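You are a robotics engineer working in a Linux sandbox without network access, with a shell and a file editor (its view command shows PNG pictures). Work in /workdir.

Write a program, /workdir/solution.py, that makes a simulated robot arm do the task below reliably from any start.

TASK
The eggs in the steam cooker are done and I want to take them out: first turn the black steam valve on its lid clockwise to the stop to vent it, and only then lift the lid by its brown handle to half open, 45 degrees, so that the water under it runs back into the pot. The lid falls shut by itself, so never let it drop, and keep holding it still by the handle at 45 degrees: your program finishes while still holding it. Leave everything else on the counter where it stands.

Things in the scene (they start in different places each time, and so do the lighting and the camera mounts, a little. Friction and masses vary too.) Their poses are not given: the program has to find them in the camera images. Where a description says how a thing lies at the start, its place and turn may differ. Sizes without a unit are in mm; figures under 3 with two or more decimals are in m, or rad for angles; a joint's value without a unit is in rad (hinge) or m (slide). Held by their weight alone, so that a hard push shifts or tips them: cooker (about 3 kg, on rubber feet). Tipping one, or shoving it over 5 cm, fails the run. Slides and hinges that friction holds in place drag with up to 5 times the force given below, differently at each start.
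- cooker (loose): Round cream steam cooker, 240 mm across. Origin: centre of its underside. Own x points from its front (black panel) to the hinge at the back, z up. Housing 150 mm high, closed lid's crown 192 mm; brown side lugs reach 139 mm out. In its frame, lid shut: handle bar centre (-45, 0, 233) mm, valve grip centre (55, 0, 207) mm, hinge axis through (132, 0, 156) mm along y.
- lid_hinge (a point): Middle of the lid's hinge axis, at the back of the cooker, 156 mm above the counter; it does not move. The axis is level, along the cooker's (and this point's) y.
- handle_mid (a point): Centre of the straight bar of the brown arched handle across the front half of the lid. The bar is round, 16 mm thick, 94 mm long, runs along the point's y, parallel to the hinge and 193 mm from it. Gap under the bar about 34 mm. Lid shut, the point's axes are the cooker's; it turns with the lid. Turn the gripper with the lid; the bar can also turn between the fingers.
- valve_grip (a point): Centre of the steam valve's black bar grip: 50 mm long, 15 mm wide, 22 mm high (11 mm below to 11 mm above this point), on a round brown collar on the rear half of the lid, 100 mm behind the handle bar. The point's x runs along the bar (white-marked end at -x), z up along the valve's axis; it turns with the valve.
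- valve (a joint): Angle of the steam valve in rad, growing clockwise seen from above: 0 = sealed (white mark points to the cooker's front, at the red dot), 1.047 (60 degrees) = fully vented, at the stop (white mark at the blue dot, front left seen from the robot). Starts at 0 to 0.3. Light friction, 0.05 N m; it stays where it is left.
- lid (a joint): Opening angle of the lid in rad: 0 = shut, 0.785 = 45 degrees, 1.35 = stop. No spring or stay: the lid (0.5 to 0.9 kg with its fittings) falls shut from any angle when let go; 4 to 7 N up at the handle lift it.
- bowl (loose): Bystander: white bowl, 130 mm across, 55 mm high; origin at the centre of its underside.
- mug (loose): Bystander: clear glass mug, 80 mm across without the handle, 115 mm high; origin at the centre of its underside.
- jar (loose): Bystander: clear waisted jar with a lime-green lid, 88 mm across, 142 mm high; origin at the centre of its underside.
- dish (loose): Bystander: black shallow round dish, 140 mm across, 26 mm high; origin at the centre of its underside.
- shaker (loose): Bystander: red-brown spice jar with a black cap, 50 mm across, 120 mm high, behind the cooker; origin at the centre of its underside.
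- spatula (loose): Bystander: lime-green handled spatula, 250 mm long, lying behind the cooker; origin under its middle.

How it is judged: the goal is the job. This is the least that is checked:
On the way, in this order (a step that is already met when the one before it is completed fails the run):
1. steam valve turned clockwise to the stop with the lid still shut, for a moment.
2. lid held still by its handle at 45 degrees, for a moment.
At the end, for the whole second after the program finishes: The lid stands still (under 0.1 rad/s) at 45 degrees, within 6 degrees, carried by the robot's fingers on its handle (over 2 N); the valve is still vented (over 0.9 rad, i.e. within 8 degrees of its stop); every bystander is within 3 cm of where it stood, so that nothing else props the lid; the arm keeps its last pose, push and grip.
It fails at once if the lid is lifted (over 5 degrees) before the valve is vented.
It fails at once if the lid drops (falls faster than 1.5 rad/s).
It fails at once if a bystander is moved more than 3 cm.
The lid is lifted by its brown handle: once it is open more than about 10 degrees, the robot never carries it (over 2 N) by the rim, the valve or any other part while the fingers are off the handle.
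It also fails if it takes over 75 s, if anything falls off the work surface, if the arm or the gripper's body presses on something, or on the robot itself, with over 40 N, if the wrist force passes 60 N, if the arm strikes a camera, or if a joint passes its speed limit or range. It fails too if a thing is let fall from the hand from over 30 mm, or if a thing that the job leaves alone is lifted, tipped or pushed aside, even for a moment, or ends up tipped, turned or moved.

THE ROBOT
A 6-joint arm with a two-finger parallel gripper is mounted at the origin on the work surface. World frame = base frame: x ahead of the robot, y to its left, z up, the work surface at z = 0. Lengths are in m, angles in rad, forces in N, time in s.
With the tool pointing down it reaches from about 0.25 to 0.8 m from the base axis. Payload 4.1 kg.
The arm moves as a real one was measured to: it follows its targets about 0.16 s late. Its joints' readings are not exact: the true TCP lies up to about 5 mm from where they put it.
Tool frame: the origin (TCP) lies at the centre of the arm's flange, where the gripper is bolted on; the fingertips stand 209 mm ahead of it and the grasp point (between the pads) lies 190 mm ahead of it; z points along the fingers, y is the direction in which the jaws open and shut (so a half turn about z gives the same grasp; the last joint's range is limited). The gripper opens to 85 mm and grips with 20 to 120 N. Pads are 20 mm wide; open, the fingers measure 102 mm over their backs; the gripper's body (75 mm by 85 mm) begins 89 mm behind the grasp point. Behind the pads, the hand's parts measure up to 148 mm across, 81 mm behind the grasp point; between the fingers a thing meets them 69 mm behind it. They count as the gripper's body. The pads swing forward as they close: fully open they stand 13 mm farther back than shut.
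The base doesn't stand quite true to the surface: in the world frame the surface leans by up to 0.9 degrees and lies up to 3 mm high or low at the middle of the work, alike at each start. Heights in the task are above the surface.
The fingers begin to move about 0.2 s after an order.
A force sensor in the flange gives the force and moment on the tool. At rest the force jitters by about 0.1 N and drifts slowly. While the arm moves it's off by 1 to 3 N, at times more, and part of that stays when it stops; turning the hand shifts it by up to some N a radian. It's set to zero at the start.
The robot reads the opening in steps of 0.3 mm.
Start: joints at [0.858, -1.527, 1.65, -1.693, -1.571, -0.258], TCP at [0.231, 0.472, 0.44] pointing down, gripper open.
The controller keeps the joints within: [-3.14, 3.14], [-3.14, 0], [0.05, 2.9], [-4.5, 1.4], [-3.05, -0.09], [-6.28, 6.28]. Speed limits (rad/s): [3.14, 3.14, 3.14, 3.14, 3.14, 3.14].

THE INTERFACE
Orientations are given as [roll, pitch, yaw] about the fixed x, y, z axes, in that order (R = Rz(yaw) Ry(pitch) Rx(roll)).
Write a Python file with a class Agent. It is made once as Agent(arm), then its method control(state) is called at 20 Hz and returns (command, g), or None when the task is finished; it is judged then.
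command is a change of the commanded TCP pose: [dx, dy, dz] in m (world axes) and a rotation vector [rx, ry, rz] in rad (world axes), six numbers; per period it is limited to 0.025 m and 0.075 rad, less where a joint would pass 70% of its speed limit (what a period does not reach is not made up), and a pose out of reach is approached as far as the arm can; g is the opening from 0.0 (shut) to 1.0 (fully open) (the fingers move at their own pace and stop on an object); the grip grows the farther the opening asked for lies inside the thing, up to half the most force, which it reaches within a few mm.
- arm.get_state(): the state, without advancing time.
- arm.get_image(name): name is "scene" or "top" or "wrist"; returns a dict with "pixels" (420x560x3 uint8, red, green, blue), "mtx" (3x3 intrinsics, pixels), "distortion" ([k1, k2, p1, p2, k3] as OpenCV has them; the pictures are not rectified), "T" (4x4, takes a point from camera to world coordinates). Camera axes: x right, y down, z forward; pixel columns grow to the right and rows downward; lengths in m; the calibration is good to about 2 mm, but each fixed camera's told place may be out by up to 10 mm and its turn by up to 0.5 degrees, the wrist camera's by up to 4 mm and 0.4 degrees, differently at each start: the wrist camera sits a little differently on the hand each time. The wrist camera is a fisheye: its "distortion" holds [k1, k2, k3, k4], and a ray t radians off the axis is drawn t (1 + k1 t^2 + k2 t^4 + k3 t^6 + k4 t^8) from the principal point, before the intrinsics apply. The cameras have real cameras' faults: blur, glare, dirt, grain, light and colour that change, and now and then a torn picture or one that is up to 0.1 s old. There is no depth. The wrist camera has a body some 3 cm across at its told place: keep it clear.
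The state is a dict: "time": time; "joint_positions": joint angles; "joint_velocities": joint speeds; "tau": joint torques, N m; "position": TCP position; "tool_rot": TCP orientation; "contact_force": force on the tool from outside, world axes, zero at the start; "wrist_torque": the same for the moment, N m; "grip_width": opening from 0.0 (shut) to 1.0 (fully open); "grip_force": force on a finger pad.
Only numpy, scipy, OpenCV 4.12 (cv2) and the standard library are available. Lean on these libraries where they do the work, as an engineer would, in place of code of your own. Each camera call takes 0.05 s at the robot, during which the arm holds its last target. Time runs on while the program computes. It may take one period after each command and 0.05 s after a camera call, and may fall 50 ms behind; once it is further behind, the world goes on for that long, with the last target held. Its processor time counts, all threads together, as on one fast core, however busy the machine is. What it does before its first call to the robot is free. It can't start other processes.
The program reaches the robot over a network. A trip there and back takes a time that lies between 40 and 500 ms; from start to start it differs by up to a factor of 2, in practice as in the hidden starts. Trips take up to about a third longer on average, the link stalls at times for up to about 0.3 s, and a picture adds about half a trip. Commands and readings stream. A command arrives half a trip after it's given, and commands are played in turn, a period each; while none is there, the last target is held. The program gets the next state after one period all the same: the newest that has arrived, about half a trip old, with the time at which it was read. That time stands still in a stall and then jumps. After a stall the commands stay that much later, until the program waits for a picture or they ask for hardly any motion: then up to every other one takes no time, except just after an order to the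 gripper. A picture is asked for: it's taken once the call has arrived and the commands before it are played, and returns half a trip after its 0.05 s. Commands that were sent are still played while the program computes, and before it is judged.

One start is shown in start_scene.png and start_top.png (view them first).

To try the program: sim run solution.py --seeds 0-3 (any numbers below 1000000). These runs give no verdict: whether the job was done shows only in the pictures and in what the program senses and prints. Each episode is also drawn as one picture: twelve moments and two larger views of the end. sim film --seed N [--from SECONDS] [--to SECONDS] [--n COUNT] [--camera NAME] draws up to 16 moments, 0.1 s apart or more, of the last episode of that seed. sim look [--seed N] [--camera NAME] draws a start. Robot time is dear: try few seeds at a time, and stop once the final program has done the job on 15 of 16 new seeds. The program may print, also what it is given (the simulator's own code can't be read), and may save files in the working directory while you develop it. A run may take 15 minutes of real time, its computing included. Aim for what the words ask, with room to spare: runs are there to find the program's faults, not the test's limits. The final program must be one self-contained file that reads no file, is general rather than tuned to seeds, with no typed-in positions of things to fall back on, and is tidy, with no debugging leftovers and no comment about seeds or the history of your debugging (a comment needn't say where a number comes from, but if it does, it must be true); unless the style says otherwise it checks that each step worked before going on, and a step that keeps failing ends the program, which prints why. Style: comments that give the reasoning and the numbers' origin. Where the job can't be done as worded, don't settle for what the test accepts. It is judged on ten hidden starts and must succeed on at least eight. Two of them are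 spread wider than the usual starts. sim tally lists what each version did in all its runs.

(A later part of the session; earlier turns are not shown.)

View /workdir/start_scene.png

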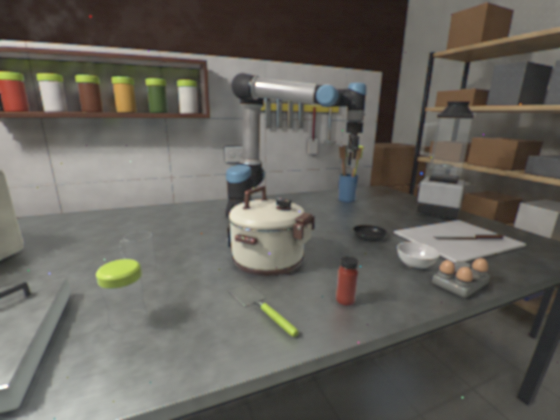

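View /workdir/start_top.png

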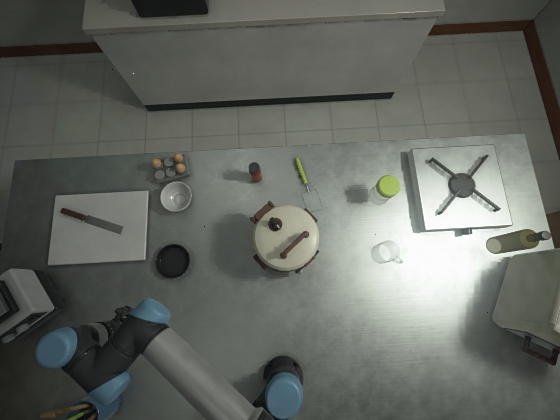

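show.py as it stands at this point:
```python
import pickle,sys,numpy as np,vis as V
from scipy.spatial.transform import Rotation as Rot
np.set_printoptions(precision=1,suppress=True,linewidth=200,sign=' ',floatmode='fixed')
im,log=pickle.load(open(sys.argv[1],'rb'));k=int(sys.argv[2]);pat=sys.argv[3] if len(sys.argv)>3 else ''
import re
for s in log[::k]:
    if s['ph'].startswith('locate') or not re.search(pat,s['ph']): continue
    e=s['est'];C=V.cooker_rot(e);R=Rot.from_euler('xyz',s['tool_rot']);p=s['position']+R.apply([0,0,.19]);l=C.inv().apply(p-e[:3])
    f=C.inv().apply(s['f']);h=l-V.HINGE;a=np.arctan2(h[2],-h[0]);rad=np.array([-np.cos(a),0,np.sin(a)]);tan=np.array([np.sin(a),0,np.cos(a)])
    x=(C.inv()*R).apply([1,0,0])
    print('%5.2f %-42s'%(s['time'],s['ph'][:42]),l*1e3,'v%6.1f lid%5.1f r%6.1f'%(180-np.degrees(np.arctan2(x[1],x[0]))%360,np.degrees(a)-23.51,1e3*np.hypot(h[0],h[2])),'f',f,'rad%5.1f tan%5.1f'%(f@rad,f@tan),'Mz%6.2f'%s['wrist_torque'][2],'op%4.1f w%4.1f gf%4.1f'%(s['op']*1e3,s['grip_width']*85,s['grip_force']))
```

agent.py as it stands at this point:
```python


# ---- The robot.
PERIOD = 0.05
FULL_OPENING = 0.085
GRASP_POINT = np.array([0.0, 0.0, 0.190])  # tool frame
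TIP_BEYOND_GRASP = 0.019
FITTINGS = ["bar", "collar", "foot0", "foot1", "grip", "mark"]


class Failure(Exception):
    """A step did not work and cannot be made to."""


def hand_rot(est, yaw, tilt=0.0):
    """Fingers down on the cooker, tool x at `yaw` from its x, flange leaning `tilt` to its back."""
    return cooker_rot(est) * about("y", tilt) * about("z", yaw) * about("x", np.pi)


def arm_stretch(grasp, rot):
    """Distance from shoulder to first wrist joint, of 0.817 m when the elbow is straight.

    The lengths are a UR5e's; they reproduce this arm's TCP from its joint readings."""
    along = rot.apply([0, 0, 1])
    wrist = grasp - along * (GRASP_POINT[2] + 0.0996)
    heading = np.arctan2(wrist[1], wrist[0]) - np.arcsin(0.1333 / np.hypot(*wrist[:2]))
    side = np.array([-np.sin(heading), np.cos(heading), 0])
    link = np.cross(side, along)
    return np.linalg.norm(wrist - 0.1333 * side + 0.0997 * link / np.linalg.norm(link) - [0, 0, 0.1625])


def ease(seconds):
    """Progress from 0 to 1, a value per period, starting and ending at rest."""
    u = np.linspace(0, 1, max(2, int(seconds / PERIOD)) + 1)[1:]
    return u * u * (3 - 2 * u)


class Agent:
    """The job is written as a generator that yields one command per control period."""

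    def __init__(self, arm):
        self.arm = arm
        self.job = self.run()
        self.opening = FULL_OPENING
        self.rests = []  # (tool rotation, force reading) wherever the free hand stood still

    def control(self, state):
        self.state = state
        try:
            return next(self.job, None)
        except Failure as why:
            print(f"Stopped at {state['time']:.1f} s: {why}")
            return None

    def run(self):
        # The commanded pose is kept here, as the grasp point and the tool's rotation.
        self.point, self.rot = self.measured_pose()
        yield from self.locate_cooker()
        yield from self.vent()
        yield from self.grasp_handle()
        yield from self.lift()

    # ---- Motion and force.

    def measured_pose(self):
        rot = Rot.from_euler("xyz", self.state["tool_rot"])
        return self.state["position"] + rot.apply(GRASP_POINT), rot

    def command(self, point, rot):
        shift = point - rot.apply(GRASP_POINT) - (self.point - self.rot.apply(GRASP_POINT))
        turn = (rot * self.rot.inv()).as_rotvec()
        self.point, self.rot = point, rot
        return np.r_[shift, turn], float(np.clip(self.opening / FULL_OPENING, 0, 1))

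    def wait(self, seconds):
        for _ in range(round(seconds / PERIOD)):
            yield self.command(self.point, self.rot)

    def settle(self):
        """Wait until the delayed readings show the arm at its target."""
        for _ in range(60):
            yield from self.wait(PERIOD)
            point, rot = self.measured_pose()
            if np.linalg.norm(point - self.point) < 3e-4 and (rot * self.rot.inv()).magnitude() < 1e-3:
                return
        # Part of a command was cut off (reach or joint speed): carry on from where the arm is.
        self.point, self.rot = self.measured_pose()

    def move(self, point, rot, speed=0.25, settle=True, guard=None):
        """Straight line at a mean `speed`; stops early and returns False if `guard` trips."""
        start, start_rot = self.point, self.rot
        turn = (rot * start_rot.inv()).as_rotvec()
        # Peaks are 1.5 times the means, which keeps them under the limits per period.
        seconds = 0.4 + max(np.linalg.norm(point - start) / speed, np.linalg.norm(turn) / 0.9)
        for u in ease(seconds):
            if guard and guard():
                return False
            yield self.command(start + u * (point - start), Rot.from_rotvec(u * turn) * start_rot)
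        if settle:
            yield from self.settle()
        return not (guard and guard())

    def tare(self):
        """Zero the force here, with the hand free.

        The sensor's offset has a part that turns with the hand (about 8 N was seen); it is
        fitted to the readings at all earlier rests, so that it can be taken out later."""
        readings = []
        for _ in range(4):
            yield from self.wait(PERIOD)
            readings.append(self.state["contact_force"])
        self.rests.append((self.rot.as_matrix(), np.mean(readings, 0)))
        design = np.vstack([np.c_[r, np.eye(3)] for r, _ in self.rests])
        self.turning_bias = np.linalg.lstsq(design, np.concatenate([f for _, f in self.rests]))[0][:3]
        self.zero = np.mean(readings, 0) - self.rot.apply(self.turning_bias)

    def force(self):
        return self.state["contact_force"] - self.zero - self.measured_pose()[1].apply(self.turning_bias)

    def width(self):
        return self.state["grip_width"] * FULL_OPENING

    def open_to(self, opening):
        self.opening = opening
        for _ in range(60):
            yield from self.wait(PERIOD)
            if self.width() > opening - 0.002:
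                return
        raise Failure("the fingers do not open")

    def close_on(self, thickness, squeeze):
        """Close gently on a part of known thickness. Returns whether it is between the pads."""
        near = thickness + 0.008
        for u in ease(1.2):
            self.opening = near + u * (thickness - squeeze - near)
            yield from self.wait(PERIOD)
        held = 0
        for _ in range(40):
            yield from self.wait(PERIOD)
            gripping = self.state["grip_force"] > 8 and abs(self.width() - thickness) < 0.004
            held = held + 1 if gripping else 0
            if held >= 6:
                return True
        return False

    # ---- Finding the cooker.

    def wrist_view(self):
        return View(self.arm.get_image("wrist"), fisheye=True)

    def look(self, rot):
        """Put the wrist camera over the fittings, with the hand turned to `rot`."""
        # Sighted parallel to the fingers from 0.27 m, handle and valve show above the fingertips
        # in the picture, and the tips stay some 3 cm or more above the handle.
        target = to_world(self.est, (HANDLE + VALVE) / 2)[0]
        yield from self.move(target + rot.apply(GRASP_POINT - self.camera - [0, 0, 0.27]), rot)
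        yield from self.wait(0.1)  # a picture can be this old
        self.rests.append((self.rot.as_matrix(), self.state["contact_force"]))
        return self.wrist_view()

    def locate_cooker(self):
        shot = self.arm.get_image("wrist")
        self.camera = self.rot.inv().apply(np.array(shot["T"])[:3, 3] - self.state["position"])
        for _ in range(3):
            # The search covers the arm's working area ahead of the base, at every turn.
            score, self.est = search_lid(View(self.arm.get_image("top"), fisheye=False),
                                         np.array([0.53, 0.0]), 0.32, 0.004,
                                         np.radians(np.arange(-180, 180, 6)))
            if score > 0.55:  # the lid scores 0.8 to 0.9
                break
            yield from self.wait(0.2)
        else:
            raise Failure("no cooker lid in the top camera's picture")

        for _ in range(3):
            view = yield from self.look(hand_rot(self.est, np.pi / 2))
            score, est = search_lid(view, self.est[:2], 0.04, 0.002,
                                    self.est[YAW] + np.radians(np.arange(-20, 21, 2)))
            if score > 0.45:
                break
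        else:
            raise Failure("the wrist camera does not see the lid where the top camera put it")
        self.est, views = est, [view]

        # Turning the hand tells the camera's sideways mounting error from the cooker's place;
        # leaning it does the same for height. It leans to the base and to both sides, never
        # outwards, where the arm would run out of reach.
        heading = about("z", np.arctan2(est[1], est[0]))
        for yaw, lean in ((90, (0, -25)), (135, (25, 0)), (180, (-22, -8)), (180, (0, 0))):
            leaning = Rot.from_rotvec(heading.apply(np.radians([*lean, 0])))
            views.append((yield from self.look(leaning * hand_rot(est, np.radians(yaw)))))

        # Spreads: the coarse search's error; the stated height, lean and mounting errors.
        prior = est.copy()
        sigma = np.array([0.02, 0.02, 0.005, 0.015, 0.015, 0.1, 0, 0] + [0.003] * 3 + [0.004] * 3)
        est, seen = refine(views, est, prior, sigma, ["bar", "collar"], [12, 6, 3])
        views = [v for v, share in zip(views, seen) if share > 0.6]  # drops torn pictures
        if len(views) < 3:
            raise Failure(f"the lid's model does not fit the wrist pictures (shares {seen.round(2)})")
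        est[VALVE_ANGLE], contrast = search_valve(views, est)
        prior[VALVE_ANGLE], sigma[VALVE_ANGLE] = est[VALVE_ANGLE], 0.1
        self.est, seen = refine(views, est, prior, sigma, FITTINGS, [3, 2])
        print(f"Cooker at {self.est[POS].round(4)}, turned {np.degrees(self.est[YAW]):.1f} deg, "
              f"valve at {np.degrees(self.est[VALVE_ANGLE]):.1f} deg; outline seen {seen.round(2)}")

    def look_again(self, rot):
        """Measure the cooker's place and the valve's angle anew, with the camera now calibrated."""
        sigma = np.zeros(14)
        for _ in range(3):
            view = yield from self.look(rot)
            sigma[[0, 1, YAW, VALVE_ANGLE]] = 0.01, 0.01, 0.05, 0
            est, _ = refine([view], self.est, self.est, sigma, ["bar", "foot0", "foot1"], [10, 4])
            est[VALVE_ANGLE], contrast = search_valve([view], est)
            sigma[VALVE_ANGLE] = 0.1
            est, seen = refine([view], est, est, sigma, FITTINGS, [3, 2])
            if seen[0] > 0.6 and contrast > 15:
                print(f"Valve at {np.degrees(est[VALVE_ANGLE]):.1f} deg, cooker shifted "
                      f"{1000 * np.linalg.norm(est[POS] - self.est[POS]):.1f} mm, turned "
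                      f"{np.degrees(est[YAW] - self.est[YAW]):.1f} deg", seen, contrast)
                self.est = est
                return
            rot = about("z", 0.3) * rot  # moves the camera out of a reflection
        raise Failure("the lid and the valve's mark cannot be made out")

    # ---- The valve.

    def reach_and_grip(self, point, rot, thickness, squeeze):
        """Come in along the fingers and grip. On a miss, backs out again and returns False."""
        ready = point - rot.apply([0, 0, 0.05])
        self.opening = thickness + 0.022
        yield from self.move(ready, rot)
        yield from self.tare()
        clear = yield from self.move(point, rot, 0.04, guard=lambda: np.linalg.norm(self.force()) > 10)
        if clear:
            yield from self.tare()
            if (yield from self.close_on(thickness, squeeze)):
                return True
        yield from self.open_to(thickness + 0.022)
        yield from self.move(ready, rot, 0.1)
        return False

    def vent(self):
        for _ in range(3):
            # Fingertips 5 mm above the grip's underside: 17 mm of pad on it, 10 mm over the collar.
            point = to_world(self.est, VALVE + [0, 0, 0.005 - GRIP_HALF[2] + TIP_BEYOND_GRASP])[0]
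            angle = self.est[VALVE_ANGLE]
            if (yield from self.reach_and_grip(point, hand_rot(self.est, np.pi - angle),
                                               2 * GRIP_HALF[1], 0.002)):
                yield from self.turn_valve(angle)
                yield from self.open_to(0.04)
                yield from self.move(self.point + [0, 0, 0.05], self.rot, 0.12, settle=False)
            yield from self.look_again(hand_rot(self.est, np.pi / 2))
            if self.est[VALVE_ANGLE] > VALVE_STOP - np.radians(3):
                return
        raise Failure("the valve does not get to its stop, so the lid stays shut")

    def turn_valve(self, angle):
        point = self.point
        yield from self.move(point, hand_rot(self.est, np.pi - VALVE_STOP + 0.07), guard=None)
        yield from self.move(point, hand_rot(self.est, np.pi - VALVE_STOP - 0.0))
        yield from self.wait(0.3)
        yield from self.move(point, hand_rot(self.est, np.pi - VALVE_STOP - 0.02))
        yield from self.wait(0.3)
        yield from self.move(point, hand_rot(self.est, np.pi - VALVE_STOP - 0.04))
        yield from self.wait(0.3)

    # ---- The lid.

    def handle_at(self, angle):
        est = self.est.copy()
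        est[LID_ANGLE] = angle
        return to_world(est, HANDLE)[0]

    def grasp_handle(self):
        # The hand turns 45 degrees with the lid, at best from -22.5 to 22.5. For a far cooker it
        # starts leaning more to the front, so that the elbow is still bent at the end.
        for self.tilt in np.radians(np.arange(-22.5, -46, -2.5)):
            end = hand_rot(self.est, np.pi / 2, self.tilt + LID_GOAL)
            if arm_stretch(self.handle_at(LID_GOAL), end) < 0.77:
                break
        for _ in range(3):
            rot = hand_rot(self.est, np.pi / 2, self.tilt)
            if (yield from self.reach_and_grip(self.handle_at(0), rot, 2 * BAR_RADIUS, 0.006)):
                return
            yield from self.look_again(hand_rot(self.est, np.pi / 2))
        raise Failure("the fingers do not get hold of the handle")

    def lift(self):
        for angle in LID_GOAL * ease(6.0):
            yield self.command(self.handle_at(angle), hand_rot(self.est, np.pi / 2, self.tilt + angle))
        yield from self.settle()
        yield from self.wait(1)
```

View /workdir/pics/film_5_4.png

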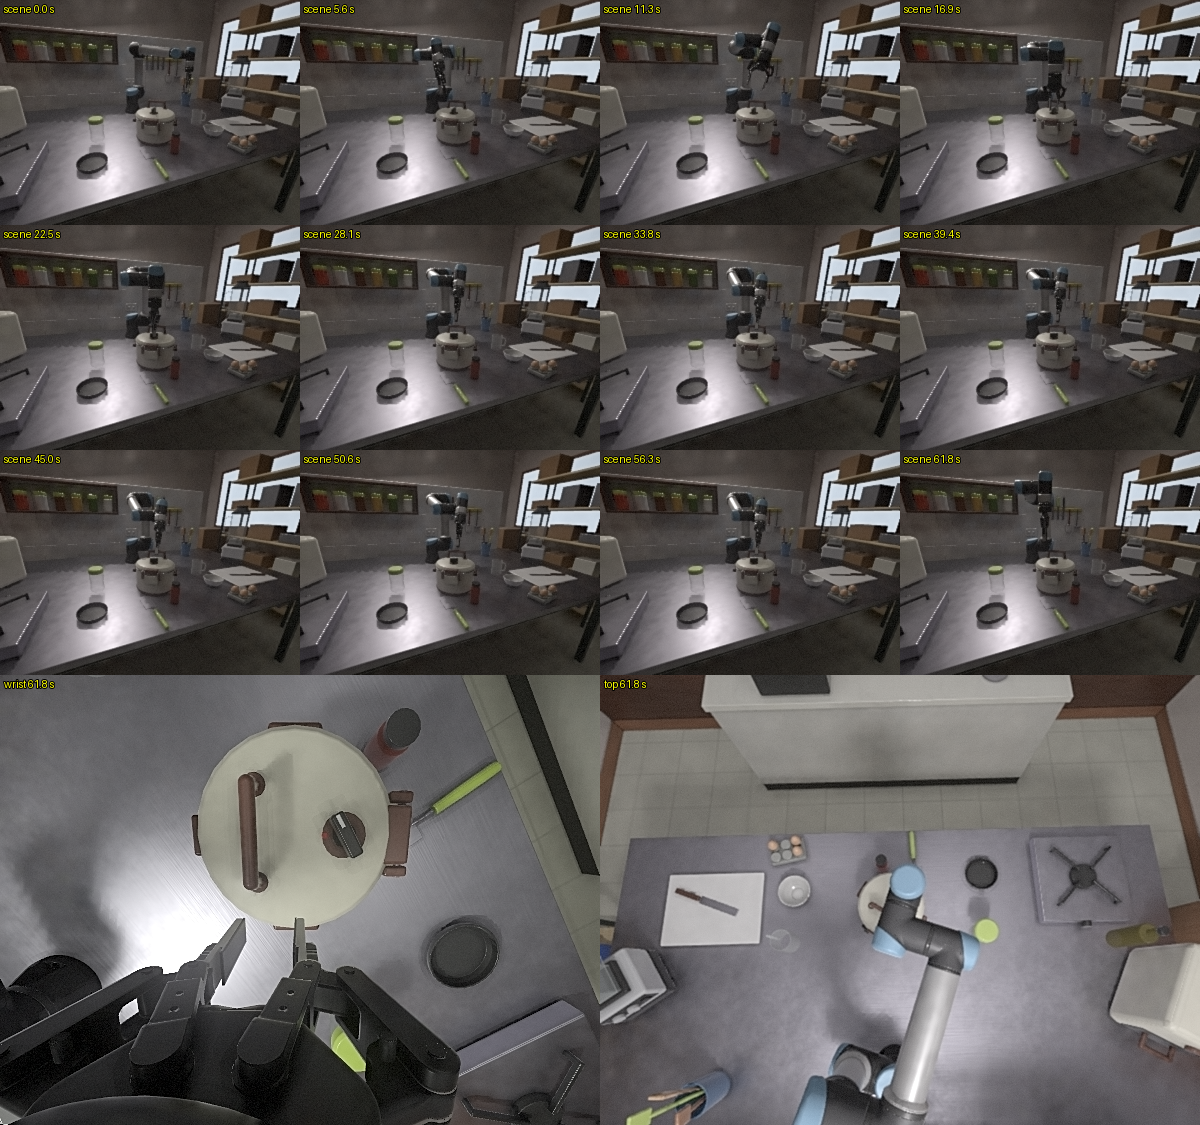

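```bash
cd /workdir; python3 - <<'E'
s=open('agent.py').read()
s=s.replace('''            gripping = self.state["grip_force"] > 8 and abs(self.width() - thickness) < 0.004
            held = held + 1 if gripping else 0
''','''            held = held + 1 if self.holding(thickness) else 0
''')
s=s.replace('''    def open_to(''','''    def holding(self, thickness):
        # The fingers flex: on the 16 mm bar the opening was seen to read 11.8 mm at 59 N.
        pad_force = self.state["grip_force"]
        return pad_force > 8 and abs(self.width() + 7e-5 * pad_force - thickness) < 0.004

    def open_to(''')
a=s.index("    def turn_valve");b=s.index("    # ---- The lid.")
s=s[:a]+'''    def turn_valve(self):
        """Turn clockwise until the stop is felt. Returns whether it was."""
        def strained():
            return np.linalg.norm(self.force()) > 20 or abs(self.state["wrist_torque"][2] - idle) > 1.0

        def turn_to(angle):
            rot = hand_rot(self.est, np.pi - angle)
            return (yield from self.move(self.point, rot, turn_speed=0.6, guard=strained))

        idle = self.state["wrist_torque"][2]
        if not (yield from turn_to(VALVE_STOP - np.radians(3))):
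            return False
        dragging = self.state["wrist_torque"][2]
        # Against the stop the moment was seen to grow by 0.18 N m a degree. Small steps, each
        # awaited, keep the link's delay from turning that into a twist of the whole cooker.
        for beyond in np.radians([1.5, 3.0, 4.5, 6.0]):
            free = yield from turn_to(VALVE_STOP + beyond)
            yield from self.wait(0.2)
            if self.state["wrist_torque"][2] - dragging > 0.12 or not free:
                print('stop',np.degrees(beyond),idle,dragging,self.state["wrist_torque"][2],free)
                return True
        return False

'''+s[b:]
s=s.replace("yield from self.turn_valve(angle)","felt = yield from self.turn_valve()")
s=s.replace("speed=0.25, settle","speed=0.25, turn_speed=0.9, settle").replace("np.linalg.norm(turn) / 0.9","np.linalg.norm(turn) / turn_speed")
open('agent.py','w').write(s)
E
cat vis.py agent.py wrap.py wig.py > dev.py; sim run dev.py --seeds 5; python3 show.py $(ls -t data/r_*|head -1) 5 lift
```

```text
seed 5: ran (60.3 s, 0.47 s of it while the program computed)
  peaks (forces smoothed over 0.04 s; joint_speed as a share of its limit): {'wrist_N': 7.64, 'joint_speed': 0.3}
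  printed:
    Cooker at [ 0.4879 -0.0083 -0.    ], turned -10.0 deg, valve at 12.3 deg; outline seen [0.98 0.97 0.98 0.98 0.98]
    stop 1.5000000000000002 -0.04160659130977762 0.14959570159419666 0.4451815606168221 True
    Valve at 60.3 deg, cooker shifted 0.1 mm, turned -0.0 deg [0.98809524] 110.17802
    data/r_844878.pkl
seed 5 drawn, picture: /workdir/pics/film_6_5.png
1 run
30.68 lift/lift                                  [-45.0  -0.0 233.3] v  90.0 lid  0.1 r 193.1 f [-4.7  0.1  5.6] rad  6.5 tan  3.3 Mz -0.05 op10.0 w11.8 gf58.9
30.93 lift/lift                                  [-45.0  -0.0 233.3] v  90.0 lid  0.1 r 193.1 f [-4.5  0.0  4.4] rad  5.9 tan  2.2 Mz -0.07 op10.0 w11.8 gf58.8
31.18 lift/lift                                  [-44.9  -0.0 233.5] v  90.0 lid  0.1 r 193.1 f [-2.0 -0.2 -2.6] rad  0.8 tan -3.2 Mz -0.11 op10.0 w11.8 gf58.8
31.43 lift/lift                                  [-43.9  -0.0 235.6] v  90.0 lid  0.8 r 193.1 f [-2.3  0.2 -2.8] rad  1.0 tan -3.6 Mz -0.11 op10.0 w11.8 gf58.8
31.68 lift/lift                                  [-42.4  -0.0 238.9] v  90.0 lid  1.9 r 193.1 f [-2.6 -0.2 -3.0] rad  1.0 tan -3.8 Mz -0.09 op10.0 w11.8 gf58.8
31.93 lift/lift                                  [-40.3   0.0 243.2] v  90.0 lid  3.3 r 193.1 f [-2.5  0.5 -2.6] rad  1.1 tan -3.5 Mz -0.06 op10.0 w11.8 gf58.9
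32.17 lift/lift                                  [-37.8   0.0 248.0] v  90.0 lid  4.9 r 193.1 f [-3.3 -0.4 -2.2] rad  1.9 tan -3.5 Mz -0.05 op10.0 w11.8 gf58.9
32.42 lift/lift                                  [-34.3   0.1 254.1] v  90.0 lid  7.0 r 193.1 f [-3.6  0.5 -2.1] rad  2.1 tan -3.6 Mz -0.03 op10.0 w11.8 gf58.9
32.67 lift/lift                                  [-30.5   0.1 260.2] v  90.0 lid  9.2 r 193.1 f [-3.5  0.9 -1.8] rad  2.0 tan -3.4 Mz -0.03 op10.0 w11.8 gf58.9
32.92 lift/lift                                  [-25.8   0.1 267.2] v  90.0 lid 11.7 r 193.1 f [-3.2  1.1 -2.3] rad  1.3 tan -3.7 Mz  0.01 op10.0 w11.8 gf58.9
33.17 lift/lift                                  [-20.7   0.1 274.2] v  90.0 lid 14.3 r 193.1 f [-3.1  1.3 -1.1] rad  1.7 tan -2.8 Mz  0.04 op10.0 w11.8 gf58.9
33.42 lift/lift                                  [-14.9   0.2 281.3] v  90.0 lid 16.9 r 193.1 f [-4.3  0.8 -1.1] rad  2.6 tan -3.6 Mz  0.03 op10.0 w11.8 gf58.9
33.68 lift/lift                                  [ -8.5   0.2 288.5] v  90.0 lid 19.8 r 193.1 f [-3.6  1.4 -0.9] rad  2.0 tan -3.1 Mz  0.03 op10.0 w11.8 gf58.9
33.92 lift/lift                                  [ -2.0   0.2 295.0] v  90.0 lid 22.5 r 193.1 f [-3.5  1.8 -0.7] rad  1.9 tan -3.0 Mz  0.02 op10.0 w11.8 gf58.9
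34.18 lift/lift                                  [   4.7    0.3  301.2] v  90.0 lid 25.2 r 193.1 f [-3.9  2.7  1.3] rad  3.5 tan -2.1 Mz -0.01 op10.0 w11.8 gf59.0
34.41 lift/lift                                  [   9.4    0.3  305.2] v  90.0 lid 27.1 r 193.2 f [-3.5  2.5 -1.2] rad  1.3 tan -3.5 Mz -0.03 op10.0 w11.8 gf58.9
34.66 lift/lift                                  [  16.4    0.3  310.8] v  90.0 lid 29.7 r 193.2 f [-3.5  3.4  0.1] rad  2.2 tan -2.7 Mz -0.07 op10.0 w11.8 gf59.0
34.92 lift/lift                                  [  24.1    0.4  316.2] v  90.0 lid 32.5 r 193.2 f [-2.8  3.3  0.4] rad  1.9 tan -2.1 Mz -0.11 op10.0 w11.8 gf59.0
35.18 lift/lift                                  [  31.3    0.4  320.9] v  90.0 lid 35.1 r 193.2 f [-3.1  3.9  0.1] rad  1.7 tan -2.6 Mz -0.18 op10.0 w11.8 gf59.0
35.43 lift/lift                                  [  37.9    0.4  324.8] v  90.0 lid 37.4 r 193.2 f [-3.0  4.3  0.9] rad  2.2 tan -2.2 Mz -0.23 op10.0 w11.8 gf59.0
35.65 lift/lift                                  [  43.2    0.5  327.6] v  90.0 lid 39.1 r 193.2 f [-3.1  3.8  0.8] rad  2.1 tan -2.4 Mz -0.25 op10.0 w11.8 gf59.0
35.92 lift/lift                                  [  49.2    0.5  330.6] v  90.0 lid 41.1 r 193.2 f [-3.0  4.7  1.4] rad  2.5 tan -2.1 Mz -0.32 op10.0 w11.8 gf59.0
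36.17 lift/lift                                  [  53.8    0.5  332.7] v  90.0 lid 42.6 r 193.3 f [-2.5  5.2  1.5] rad  2.4 tan -1.7 Mz -0.39 op10.0 w11.8 gf59.0
36.42 lift/lift                                  [  57.3    0.5  334.3] v  90.0 lid 43.8 r 193.3 f [-2.6  4.4  2.7] rad  3.5 tan -1.4 Mz -0.39 op10.0 w11.8 gf59.1
36.67 lift/lift/settle/wait                      [  59.7    0.5  335.3] v  90.0 lid 44.5 r 193.3 f [-2.8  4.4  2.4] rad  3.3 tan -1.7 Mz -0.40 op10.0 w11.8 gf59.1
36.93 lift/lift/settle/wait                      [  60.8    0.5  335.7] v  90.0 lid 44.9 r 193.3 f [-3.0  4.5  2.7] rad  3.6 tan -1.8 Mz -0.40 op10.0 w11.8 gf59.1
37.17 lift/lift/settle/wait                      [  61.0    0.5  335.8] v  90.0 lid 44.9 r 193.3 f [-3.1  4.3  2.3] rad  3.3 tan -2.0 Mz -0.40 op10.0 w11.8 gf59.1
37.43 lift/lift/settle/wait                      [  61.0    0.5  335.8] v  90.0 lid 44.9 r 193.3 f [-2.8  4.1  2.1] rad  3.0 tan -1.8 Mz -0.41 op10.0 w11.8 gf59.1
37.67 lift/lift/settle/wait                      [  61.0    0.5  335.8] v  90.0 lid 44.9 r 193.3 f [-2.8  4.4  2.0] rad  2.9 tan -1.9 Mz -0.40 op10.0 w11.8 gf59.1
37.93 lift/lift/settle/wait                      [  61.0    0.5  335.8] v  90.0 lid 44.9 r 193.3 f [-2.8  4.3  1.9] rad  2.8 tan -1.9 Mz -0.40 op10.0 w11.8 gf59.1
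38.18 lift/lift/settle/wait                      [  61.0    0.5  335.8] v  90.0 lid 44.9 r 193.3 f [-2.8  4.3  2.0] rad  2.9 tan -1.8 Mz -0.41 op10.0 w11.8 gf59.1
38.43 lift/lift/settle/wait                      [  61.0    0.5  335.8] v  90.0 lid 44.9 r 193.3 f [-2.5  4.5  2.1] rad  2.8 tan -1.5 Mz -0.41 op10.0 w11.8 gf59.1
38.67 lift/lift/settle/wait                      [  61.0    0.5  335.8] v  90.0 lid 44.9 r 193.3 f [-3.0  4.4  2.2] rad  3.2 tan -2.0 Mz -0.40 op10.0 w11.8 gf59.1
38.92 lift/lift/settle/wait                      [  61.0    0.5  335.8] v  90.0 lid 44.9 r 193.3 f [-3.2  4.2  2.0] rad  3.0 tan -2.2 Mz -0.40 op10.0 w11.8 gf59.1
39.17 lift/lift/settle/wait                      [  61.0    0.5  335.8] v  90.0 lid 44.9 r 193.3 f [-2.8  4.3  1.9] rad  2.8 tan -1.9 Mz -0.42 op10.0 w11.8 gf59.1
39.43 lift/lift/settle/wait                      [  61.0    0.5  335.8] v  90.0 lid 44.9 r 193.3 f [-2.5  4.3  2.0] rad  2.8 tan -1.6 Mz -0.38 op10.0 w11.8 gf59.1
39.67 lift/lift/wait                             [  61.0    0.5  335.8] v  90.0 lid 44.9 r 193.3 f [-3.0  4.4  2.0] rad  3.0 tan -2.0 Mz -0.40 op10.0 w11.8 gf59.1
39.93 lift/lift/wait                             [  61.0    0.5  335.8] v  90.0 lid 44.9 r 193.3 f [-2.7  4.2  2.2] rad  3.0 tan -1.8 Mz -0.41 op10.0 w11.8 gf59.1
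40.17 lift/lift/wait                             [  61.0    0.5  335.8] v  90.0 lid 44.9 r 193.3 f [-2.9  4.2  2.3] rad  3.2 tan -1.8 Mz -0.41 op10.0 w11.8 gf59.1
40.43 lift/lift/wait                             [  61.0    0.5  335.8] v  90.0 lid 44.9 r 193.3 f [-2.8  4.4  2.0] rad  2.9 tan -1.8 Mz -0.41 op10.0 w11.8 gf59.1
40.68 lift/move                                  [  61.0    0.5  335.8] v  90.0 lid 44.9 r 193.3 f [-2.8  4.5  2.2] rad  3.1 tan -1.8 Mz -0.40 op10.0 w11.8 gf59.1
40.92 lift/move                                  [  61.0    0.5  335.8] v  90.0 lid 44.9 r 193.3 f [-2.9  4.2  1.4] rad  2.4 tan -2.2 Mz -0.40 op10.0 w11.8 gf59.0
41.17 lift/move/settle/wait                      [  61.0    0.5  336.1] v  90.0 lid 45.0 r 193.6 f [-0.2  4.6 -4.3] rad -3.9 tan -1.8 Mz -0.40 op10.0 w11.8 gf58.8
41.42 lift/move/settle/wait                      [  61.0    0.5  336.1] v  90.0 lid 45.0 r 193.6 f [ 0.7  4.6 -5.8] rad -5.6 tan -1.5 Mz -0.39 op10.0 w11.8 gf58.8
41.64 lift/move/settle/wait                      [  61.0    0.5  336.1] v  90.0 lid 45.0 r 193.6 f [ 0.8  4.8 -5.9] rad -5.7 tan -1.4 Mz -0.39 op10.0 w11.8 gf58.8
41.91 lift/move/settle/wait                      [  61.0    0.5  336.1] v  90.0 lid 45.0 r 193.6 f [ 0.4  4.6 -5.8] rad -5.6 tan -1.8 Mz -0.39 op10.0 w11.8 gf58.8
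42.17 lift/move/settle/wait                      [  61.0    0.5  336.1] v  90.0 lid 45.0 r 193.6 f [ 0.5  4.5 -5.8] rad -5.6 tan -1.7 Mz -0.38 op10.0 w11.8 gf58.8
42.43 lift/move/settle/wait                      [  61.0    0.5  336.1] v  90.0 lid 45.0 r 193.6 f [ 0.7  4.2 -6.2] rad -6.0 tan -1.6 Mz -0.39 op10.0 w11.8 gf58.8
42.68 lift/move/settle/wait                      [  61.0    0.5  336.1] v  90.0 lid 45.0 r 193.6 f [ 0.6  4.5 -6.2] rad -6.0 tan -1.7 Mz -0.39 op10.0 w11.8 gf58.8
42.93 lift/move/settle/wait                      [  61.0    0.5  336.1] v  90.0 lid 45.0 r 193.6 f [ 0.3  4.4 -5.9] rad -5.6 tan -1.9 Mz -0.38 op10.0 w11.8 gf58.8
43.17 lift/move/settle/wait                      [  61.0    0.5  336.1] v  90.0 lid 45.0 r 193.6 f [ 0.5  4.4 -5.9] rad -5.7 tan -1.7 Mz -0.39 op10.0 w11.8 gf58.8
43.42 lift/move/settle/wait                      [  61.0    0.5  336.1] v  90.0 lid 45.0 r 193.6 f [ 0.5  4.5 -5.7] rad -5.5 tan -1.7 Mz -0.40 op10.0 w11.8 gf58.8
43.66 lift/move/settle/wait                      [  61.0    0.5  336.1] v  90.0 lid 45.0 r 193.6 f [ 0.8  4.7 -5.9] rad -5.8 tan -1.5 Mz -0.37 op10.0 w11.8 gf58.8
43.93 lift/move/settle/wait                      [  61.0    0.5  336.1] v  90.0 lid 45.0 r 193.6 f [ 0.6  4.2 -5.6] rad -5.4 tan -1.5 Mz -0.40 op10.0 w11.8 gf58.8
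44.15 lift/wait                                  [  61.0    0.5  336.1] v  90.0 lid 45.0 r 193.6 f [ 0.7  4.5 -5.5] rad -5.4 tan -1.4 Mz -0.39 op10.0 w11.8 gf58.8
44.42 lift/move                                  [  61.0    0.5  336.1] v  90.0 lid 45.0 r 193.6 f [ 0.6  4.1 -5.9] rad -5.7 tan -1.6 Mz -0.38 op10.0 w11.8 gf58.8
44.67 lift/move                                  [  61.0    0.5  336.1] v  90.0 lid 45.0 r 193.6 f [ 0.6  4.5 -5.6] rad -5.5 tan -1.5 Mz -0.40 op10.0 w11.8 gf58.8
44.89 lift/wait                                  [  61.0    0.5  336.1] v  90.0 lid 45.0 r 193.6 f [ 0.3  4.3 -4.5] rad -4.3 tan -1.4 Mz -0.40 op10.0 w11.8 gf58.9
45.18 lift/wait                                  [  60.9    0.6  336.0] v  90.0 lid 44.9 r 193.5 f [-0.4  4.6 -3.2] rad -2.8 tan -1.6 Mz -0.40 op10.0 w11.8 gf59.0
45.43 lift/move                                  [  60.9    0.6  336.0] v  90.0 lid 44.9 r 193.5 f [-0.4  4.8 -3.5] rad -3.1 tan -1.7 Mz -0.38 op10.0 w11.8 gf59.0
45.67 lift/move/settle/wait                      [  60.9    0.6  335.9] v  90.0 lid 44.9 r 193.4 f [-1.5  4.3 -0.1] rad  0.5 tan -1.5 Mz -0.41 op10.0 w11.8 gf59.2
45.93 lift/move/settle/wait                      [  60.9    0.5  335.7] v  90.0 lid 44.9 r 193.3 f [-3.2  4.5  4.4] rad  5.3 tan -1.4 Mz -0.39 op10.0 w11.8 gf59.6
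46.17 lift/move/settle/wait                      [  60.9    0.5  335.7] v  90.0 lid 44.9 r 193.2 f [-3.3  4.3  4.9] rad  5.8 tan -1.2 Mz -0.40 op10.0 w11.8 gf59.6
46.42 lift/move/settle/wait                      [  60.9    0.5  335.7] v  90.0 lid 44.9 r 193.2 f [-3.4  4.3  5.0] rad  5.9 tan -1.3 Mz -0.38 op10.0 w11.8 gf59.6
46.68 lift/move/settle/wait                      [  60.9    0.5  335.7] v  90.0 lid 44.9 r 193.2 f [-3.7  4.1  5.2] rad  6.2 tan -1.5 Mz -0.38 op10.0 w11.8 gf59.6
46.91 lift/move/settle/wait                      [  60.9    0.5  335.7] v  90.0 lid 44.9 r 193.2 f [-3.4  3.9  4.7] rad  5.6 tan -1.4 Mz -0.39 op10.0 w11.8 gf59.6
47.17 lift/move/settle/wait                      [  60.9    0.5  335.7] v  90.0 lid 44.9 r 193.2 f [-3.2  4.3  4.9] rad  5.8 tan -1.2 Mz -0.39 op10.0 w11.8 gf59.6
47.42 lift/move/settle/wait                      [  60.9    0.5  335.7] v  90.0 lid 44.9 r 193.2 f [-3.6  4.2  5.2] rad  6.2 tan -1.4 Mz -0.39 op10.0 w11.8 gf59.6
47.68 lift/move/settle/wait                      [  60.9    0.5  335.7] v  90.0 lid 44.9 r 193.2 f [-3.3  4.4  4.9] rad  5.8 tan -1.3 Mz -0.37 op10.0 w11.8 gf59.6
47.93 lift/move/settle/wait                      [  60.9    0.5  335.7] v  90.0 lid 44.9 r 193.2 f [-3.5  4.4  5.1] rad  6.0 tan -1.4 Mz -0.39 op10.0 w11.8 gf59.6
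48.17 lift/move/settle/wait                      [  60.9    0.5  335.7] v  90.0 lid 44.9 r 193.2 f [-3.4  4.4  5.0] rad  5.9 tan -1.3 Mz -0.39 op10.0 w11.8 gf59.6
48.42 lift/move/settle/wait                      [  60.9    0.5  335.7] v  90.0 lid 44.9 r 193.2 f [-3.6  4.5  4.9] rad  5.8 tan -1.5 Mz -0.38 op10.0 w11.8 gf59.6
48.68 lift/wait                                  [  60.9    0.5  335.7] v  90.0 lid 44.9 r 193.2 f [-3.3  4.3  5.1] rad  5.9 tan -1.2 Mz -0.39 op10.0 w11.8 gf59.6
48.92 lift/wait                                  [  60.9    0.5  335.7] v  90.0 lid 44.9 r 193.2 f [-3.4  4.3  5.1] rad  6.0 tan -1.3 Mz -0.40 op10.0 w11.8 gf59.6
49.18 lift/move                                  [  60.9    0.5  335.7] v  90.0 lid 44.9 r 193.2 f [-3.5  4.2  4.9] rad  5.9 tan -1.5 Mz -0.39 op10.0 w11.8 gf59.6
49.43 lift/move/settle/wait                      [  60.9    0.5  335.7] v  90.0 lid 44.9 r 193.2 f [-3.4  4.1  4.6] rad  5.5 tan -1.5 Mz -0.38 op10.0 w11.8 gf59.6
49.66 lift/wait                                  [  61.0    0.5  335.7] v  90.0 lid 44.9 r 193.2 f [-3.5  4.1  3.8] rad  4.8 tan -1.9 Mz -0.37 op10.0 w11.8 gf59.5
49.93 lift/move                                  [  61.0    0.5  335.7] v  90.0 lid 44.9 r 193.3 f [-3.4  3.8  4.2] rad  5.2 tan -1.6 Mz -0.37 op10.0 w11.8 gf59.5
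50.18 lift/move                                  [  61.0    0.6  335.7] v  90.0 lid 44.9 r 193.2 f [-3.7  3.7  3.9] rad  5.0 tan -2.0 Mz -0.37 op10.0 w11.8 gf59.5
50.43 lift/move/settle/wait                      [  61.0    0.8  335.8] v  90.0 lid 44.9 r 193.3 f [-3.7  0.8  4.4] rad  5.5 tan -1.8 Mz -0.05 op10.0 w11.8 gf59.6
50.68 lift/move/settle/wait                      [  61.0    1.0  335.8] v  90.0 lid 44.9 r 193.3 f [-3.7 -0.7  4.3] rad  5.4 tan -1.8 Mz  0.17 op10.0 w11.8 gf59.6
50.93 lift/move/settle/wait                      [  61.0    0.9  335.8] v  90.0 lid 44.9 r 193.3 f [-3.8 -1.0  4.3] rad  5.4 tan -2.0 Mz  0.18 op10.0 w11.8 gf59.6
51.17 lift/move/settle/wait                      [  61.0    0.9  335.8] v  90.0 lid 44.9 r 193.3 f [-3.8 -1.1  4.3] rad  5.4 tan -1.9 Mz  0.20 op10.0 w11.8 gf59.6
51.43 lift/move/settle/wait                      [  61.0    0.9  335.8] v  90.0 lid 44.9 r 193.3 f [-3.8 -0.9  4.2] rad  5.3 tan -2.0 Mz  0.19 op10.0 w11.8 gf59.6
51.67 lift/move/settle/wait                      [  61.0    0.9  335.8] v  90.0 lid 44.9 r 193.3 f [-3.6 -1.0  4.4] rad  5.4 tan -1.8 Mz  0.21 op10.0 w11.8 gf59.6
51.92 lift/move/settle/wait                      [  61.0    0.9  335.8] v  90.0 lid 44.9 r 193.3 f [-3.9 -1.1  4.3] rad  5.4 tan -2.1 Mz  0.20 op10.0 w11.8 gf59.6
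52.18 lift/move/settle/wait                      [  61.0    0.9  335.8] v  90.0 lid 44.9 r 193.3 f [-3.7 -1.1  4.2] rad  5.2 tan -1.9 Mz  0.20 op10.0 w11.8 gf59.6
52.42 lift/move/settle/wait                      [  61.0    0.9  335.8] v  90.0 lid 44.9 r 193.3 f [-3.5 -1.2  4.5] rad  5.5 tan -1.6 Mz  0.22 op10.0 w11.8 gf59.6
52.68 lift/move/settle/wait                      [  61.0    0.9  335.8] v  90.0 lid 44.9 r 193.3 f [-4.1 -1.1  4.4] rad  5.6 tan -2.2 Mz  0.19 op10.0 w11.8 gf59.6
52.92 lift/move/settle/wait                      [  61.0    0.9  335.8] v  90.0 lid 44.9 r 193.3 f [-3.9 -1.4  4.2] rad  5.4 tan -2.1 Mz  0.21 op10.0 w11.8 gf59.6
53.18 lift/move/settle/wait                      [  61.0    0.9  335.8] v  90.0 lid 44.9 r 193.3 f [-3.8 -1.2  4.4] rad  5.5 tan -1.9 Mz  0.21 op10.0 w11.8 gf59.6
53.42 lift/wait                                  [  61.0    0.9  335.8] v  90.0 lid 44.9 r 193.3 f [-3.7 -1.0  4.2] rad  5.3 tan -1.9 Mz  0.21 op10.0 w11.8 gf59.6
53.68 lift/move                                  [  61.0    0.9  335.8] v  90.0 lid 44.9 r 193.3 f [-3.9 -1.0  4.2] rad  5.3 tan -2.1 Mz  0.20 op10.0 w11.8 gf59.6
53.92 lift/move                                  [  61.0    0.9  335.8] v  90.0 lid 44.9 r 193.3 f [-3.8 -1.0  4.4] rad  5.5 tan -1.9 Mz  0.20 op10.0 w11.8 gf59.6
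54.00 lift/move/settle/wait                      [  61.0    0.9  335.8] v  90.0 lid 44.9 r 193.3 f [-3.8 -1.0  4.2] rad  5.3 tan -2.0 Mz  0.17 op10.0 w11.8 gf59.6
54.43 lift/move/settle/wait                      [  61.0    0.4  335.8] v  90.0 lid 44.9 r 193.3 f [-2.9  4.8  4.1] rad  4.8 tan -1.2 Mz -0.45 op10.0 w11.8 gf59.5
54.68 lift/move/settle/wait                      [  61.0    0.3  335.7] v  90.0 lid 44.9 r 193.3 f [-3.1  5.2  3.8] rad  4.7 tan -1.5 Mz -0.50 op10.0 w11.8 gf59.5
54.84 lift/move/settle/wait                      [  61.0    0.3  335.8] v  90.0 lid 44.9 r 193.3 f [-3.2  5.2  3.9] rad  4.8 tan -1.5 Mz -0.50 op10.0 w11.8 gf59.5
55.18 lift/move/settle/wait                      [  61.0    0.3  335.7] v  90.0 lid 44.9 r 193.3 f [-2.9  5.3  3.8] rad  4.6 tan -1.3 Mz -0.51 op10.0 w11.8 gf59.5
55.42 lift/move/settle/wait                      [  61.0    0.3  335.8] v  90.0 lid 44.9 r 193.3 f [-2.9  5.4  3.8] rad  4.6 tan -1.3 Mz -0.49 op10.0 w11.8 gf59.5
55.67 lift/move/settle/wait                      [  61.0    0.3  335.8] v  90.0 lid 44.9 r 193.3 f [-3.2  5.4  4.0] rad  4.9 tan -1.5 Mz -0.52 op10.0 w11.8 gf59.5
55.93 lift/move/settle/wait                      [  61.0    0.3  335.7] v  90.0 lid 44.9 r 193.3 f [-3.3  5.3  4.0] rad  4.9 tan -1.6 Mz -0.50 op10.0 w11.8 gf59.5
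56.16 lift/move/settle/wait                      [  61.0    0.3  335.7] v  90.0 lid 44.9 r 193.3 f [-3.1  5.5  3.7] rad  4.6 tan -1.5 Mz -0.50 op10.0 w11.8 gf59.5
56.43 lift/move/settle/wait                      [  61.0    0.3  335.7] v  90.0 lid 44.9 r 193.3 f [-2.9  5.2  3.8] rad  4.6 tan -1.3 Mz -0.50 op10.0 w11.8 gf59.5
56.68 lift/move/settle/wait                      [  61.0    0.3  335.7] v  90.0 lid 44.9 r 193.3 f [-3.0  5.1  4.0] rad  4.8 tan -1.3 Mz -0.49 op10.0 w11.8 gf59.5
56.92 lift/move/settle/wait                      [  61.0    0.3  335.7] v  90.0 lid 44.9 r 193.3 f [-3.2  5.3  4.0] rad  4.9 tan -1.5 Mz -0.50 op10.0 w11.8 gf59.5
57.17 lift/wait                                  [  61.0    0.3  335.7] v  90.0 lid 44.9 r 193.3 f [-3.5  5.2  3.9] rad  5.0 tan -1.9 Mz -0.52 op10.0 w11.8 gf59.5
57.42 lift/wait                                  [  61.0    0.3  335.7] v  90.0 lid 44.9 r 193.3 f [-3.1  5.2  4.0] rad  4.9 tan -1.4 Mz -0.50 op10.0 w11.8 gf59.5
57.68 lift/move                                  [  61.0    0.3  335.7] v  90.0 lid 44.9 r 193.3 f [-3.2  5.3  3.9] rad  4.9 tan -1.6 Mz -0.51 op10.0 w11.8 gf59.5
57.93 lift/wait                                  [  61.0    0.4  335.8] v  90.0 lid 44.9 r 193.3 f [-3.2  5.2  3.6] rad  4.6 tan -1.7 Mz -0.49 op10.0 w11.8 gf59.5
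58.15 lift/wait                                  [  61.0    0.5  335.8] v  90.0 lid 44.9 r 193.3 f [-3.1  5.1  3.4] rad  4.3 tan -1.7 Mz -0.47 op10.0 w11.8 gf59.5
```

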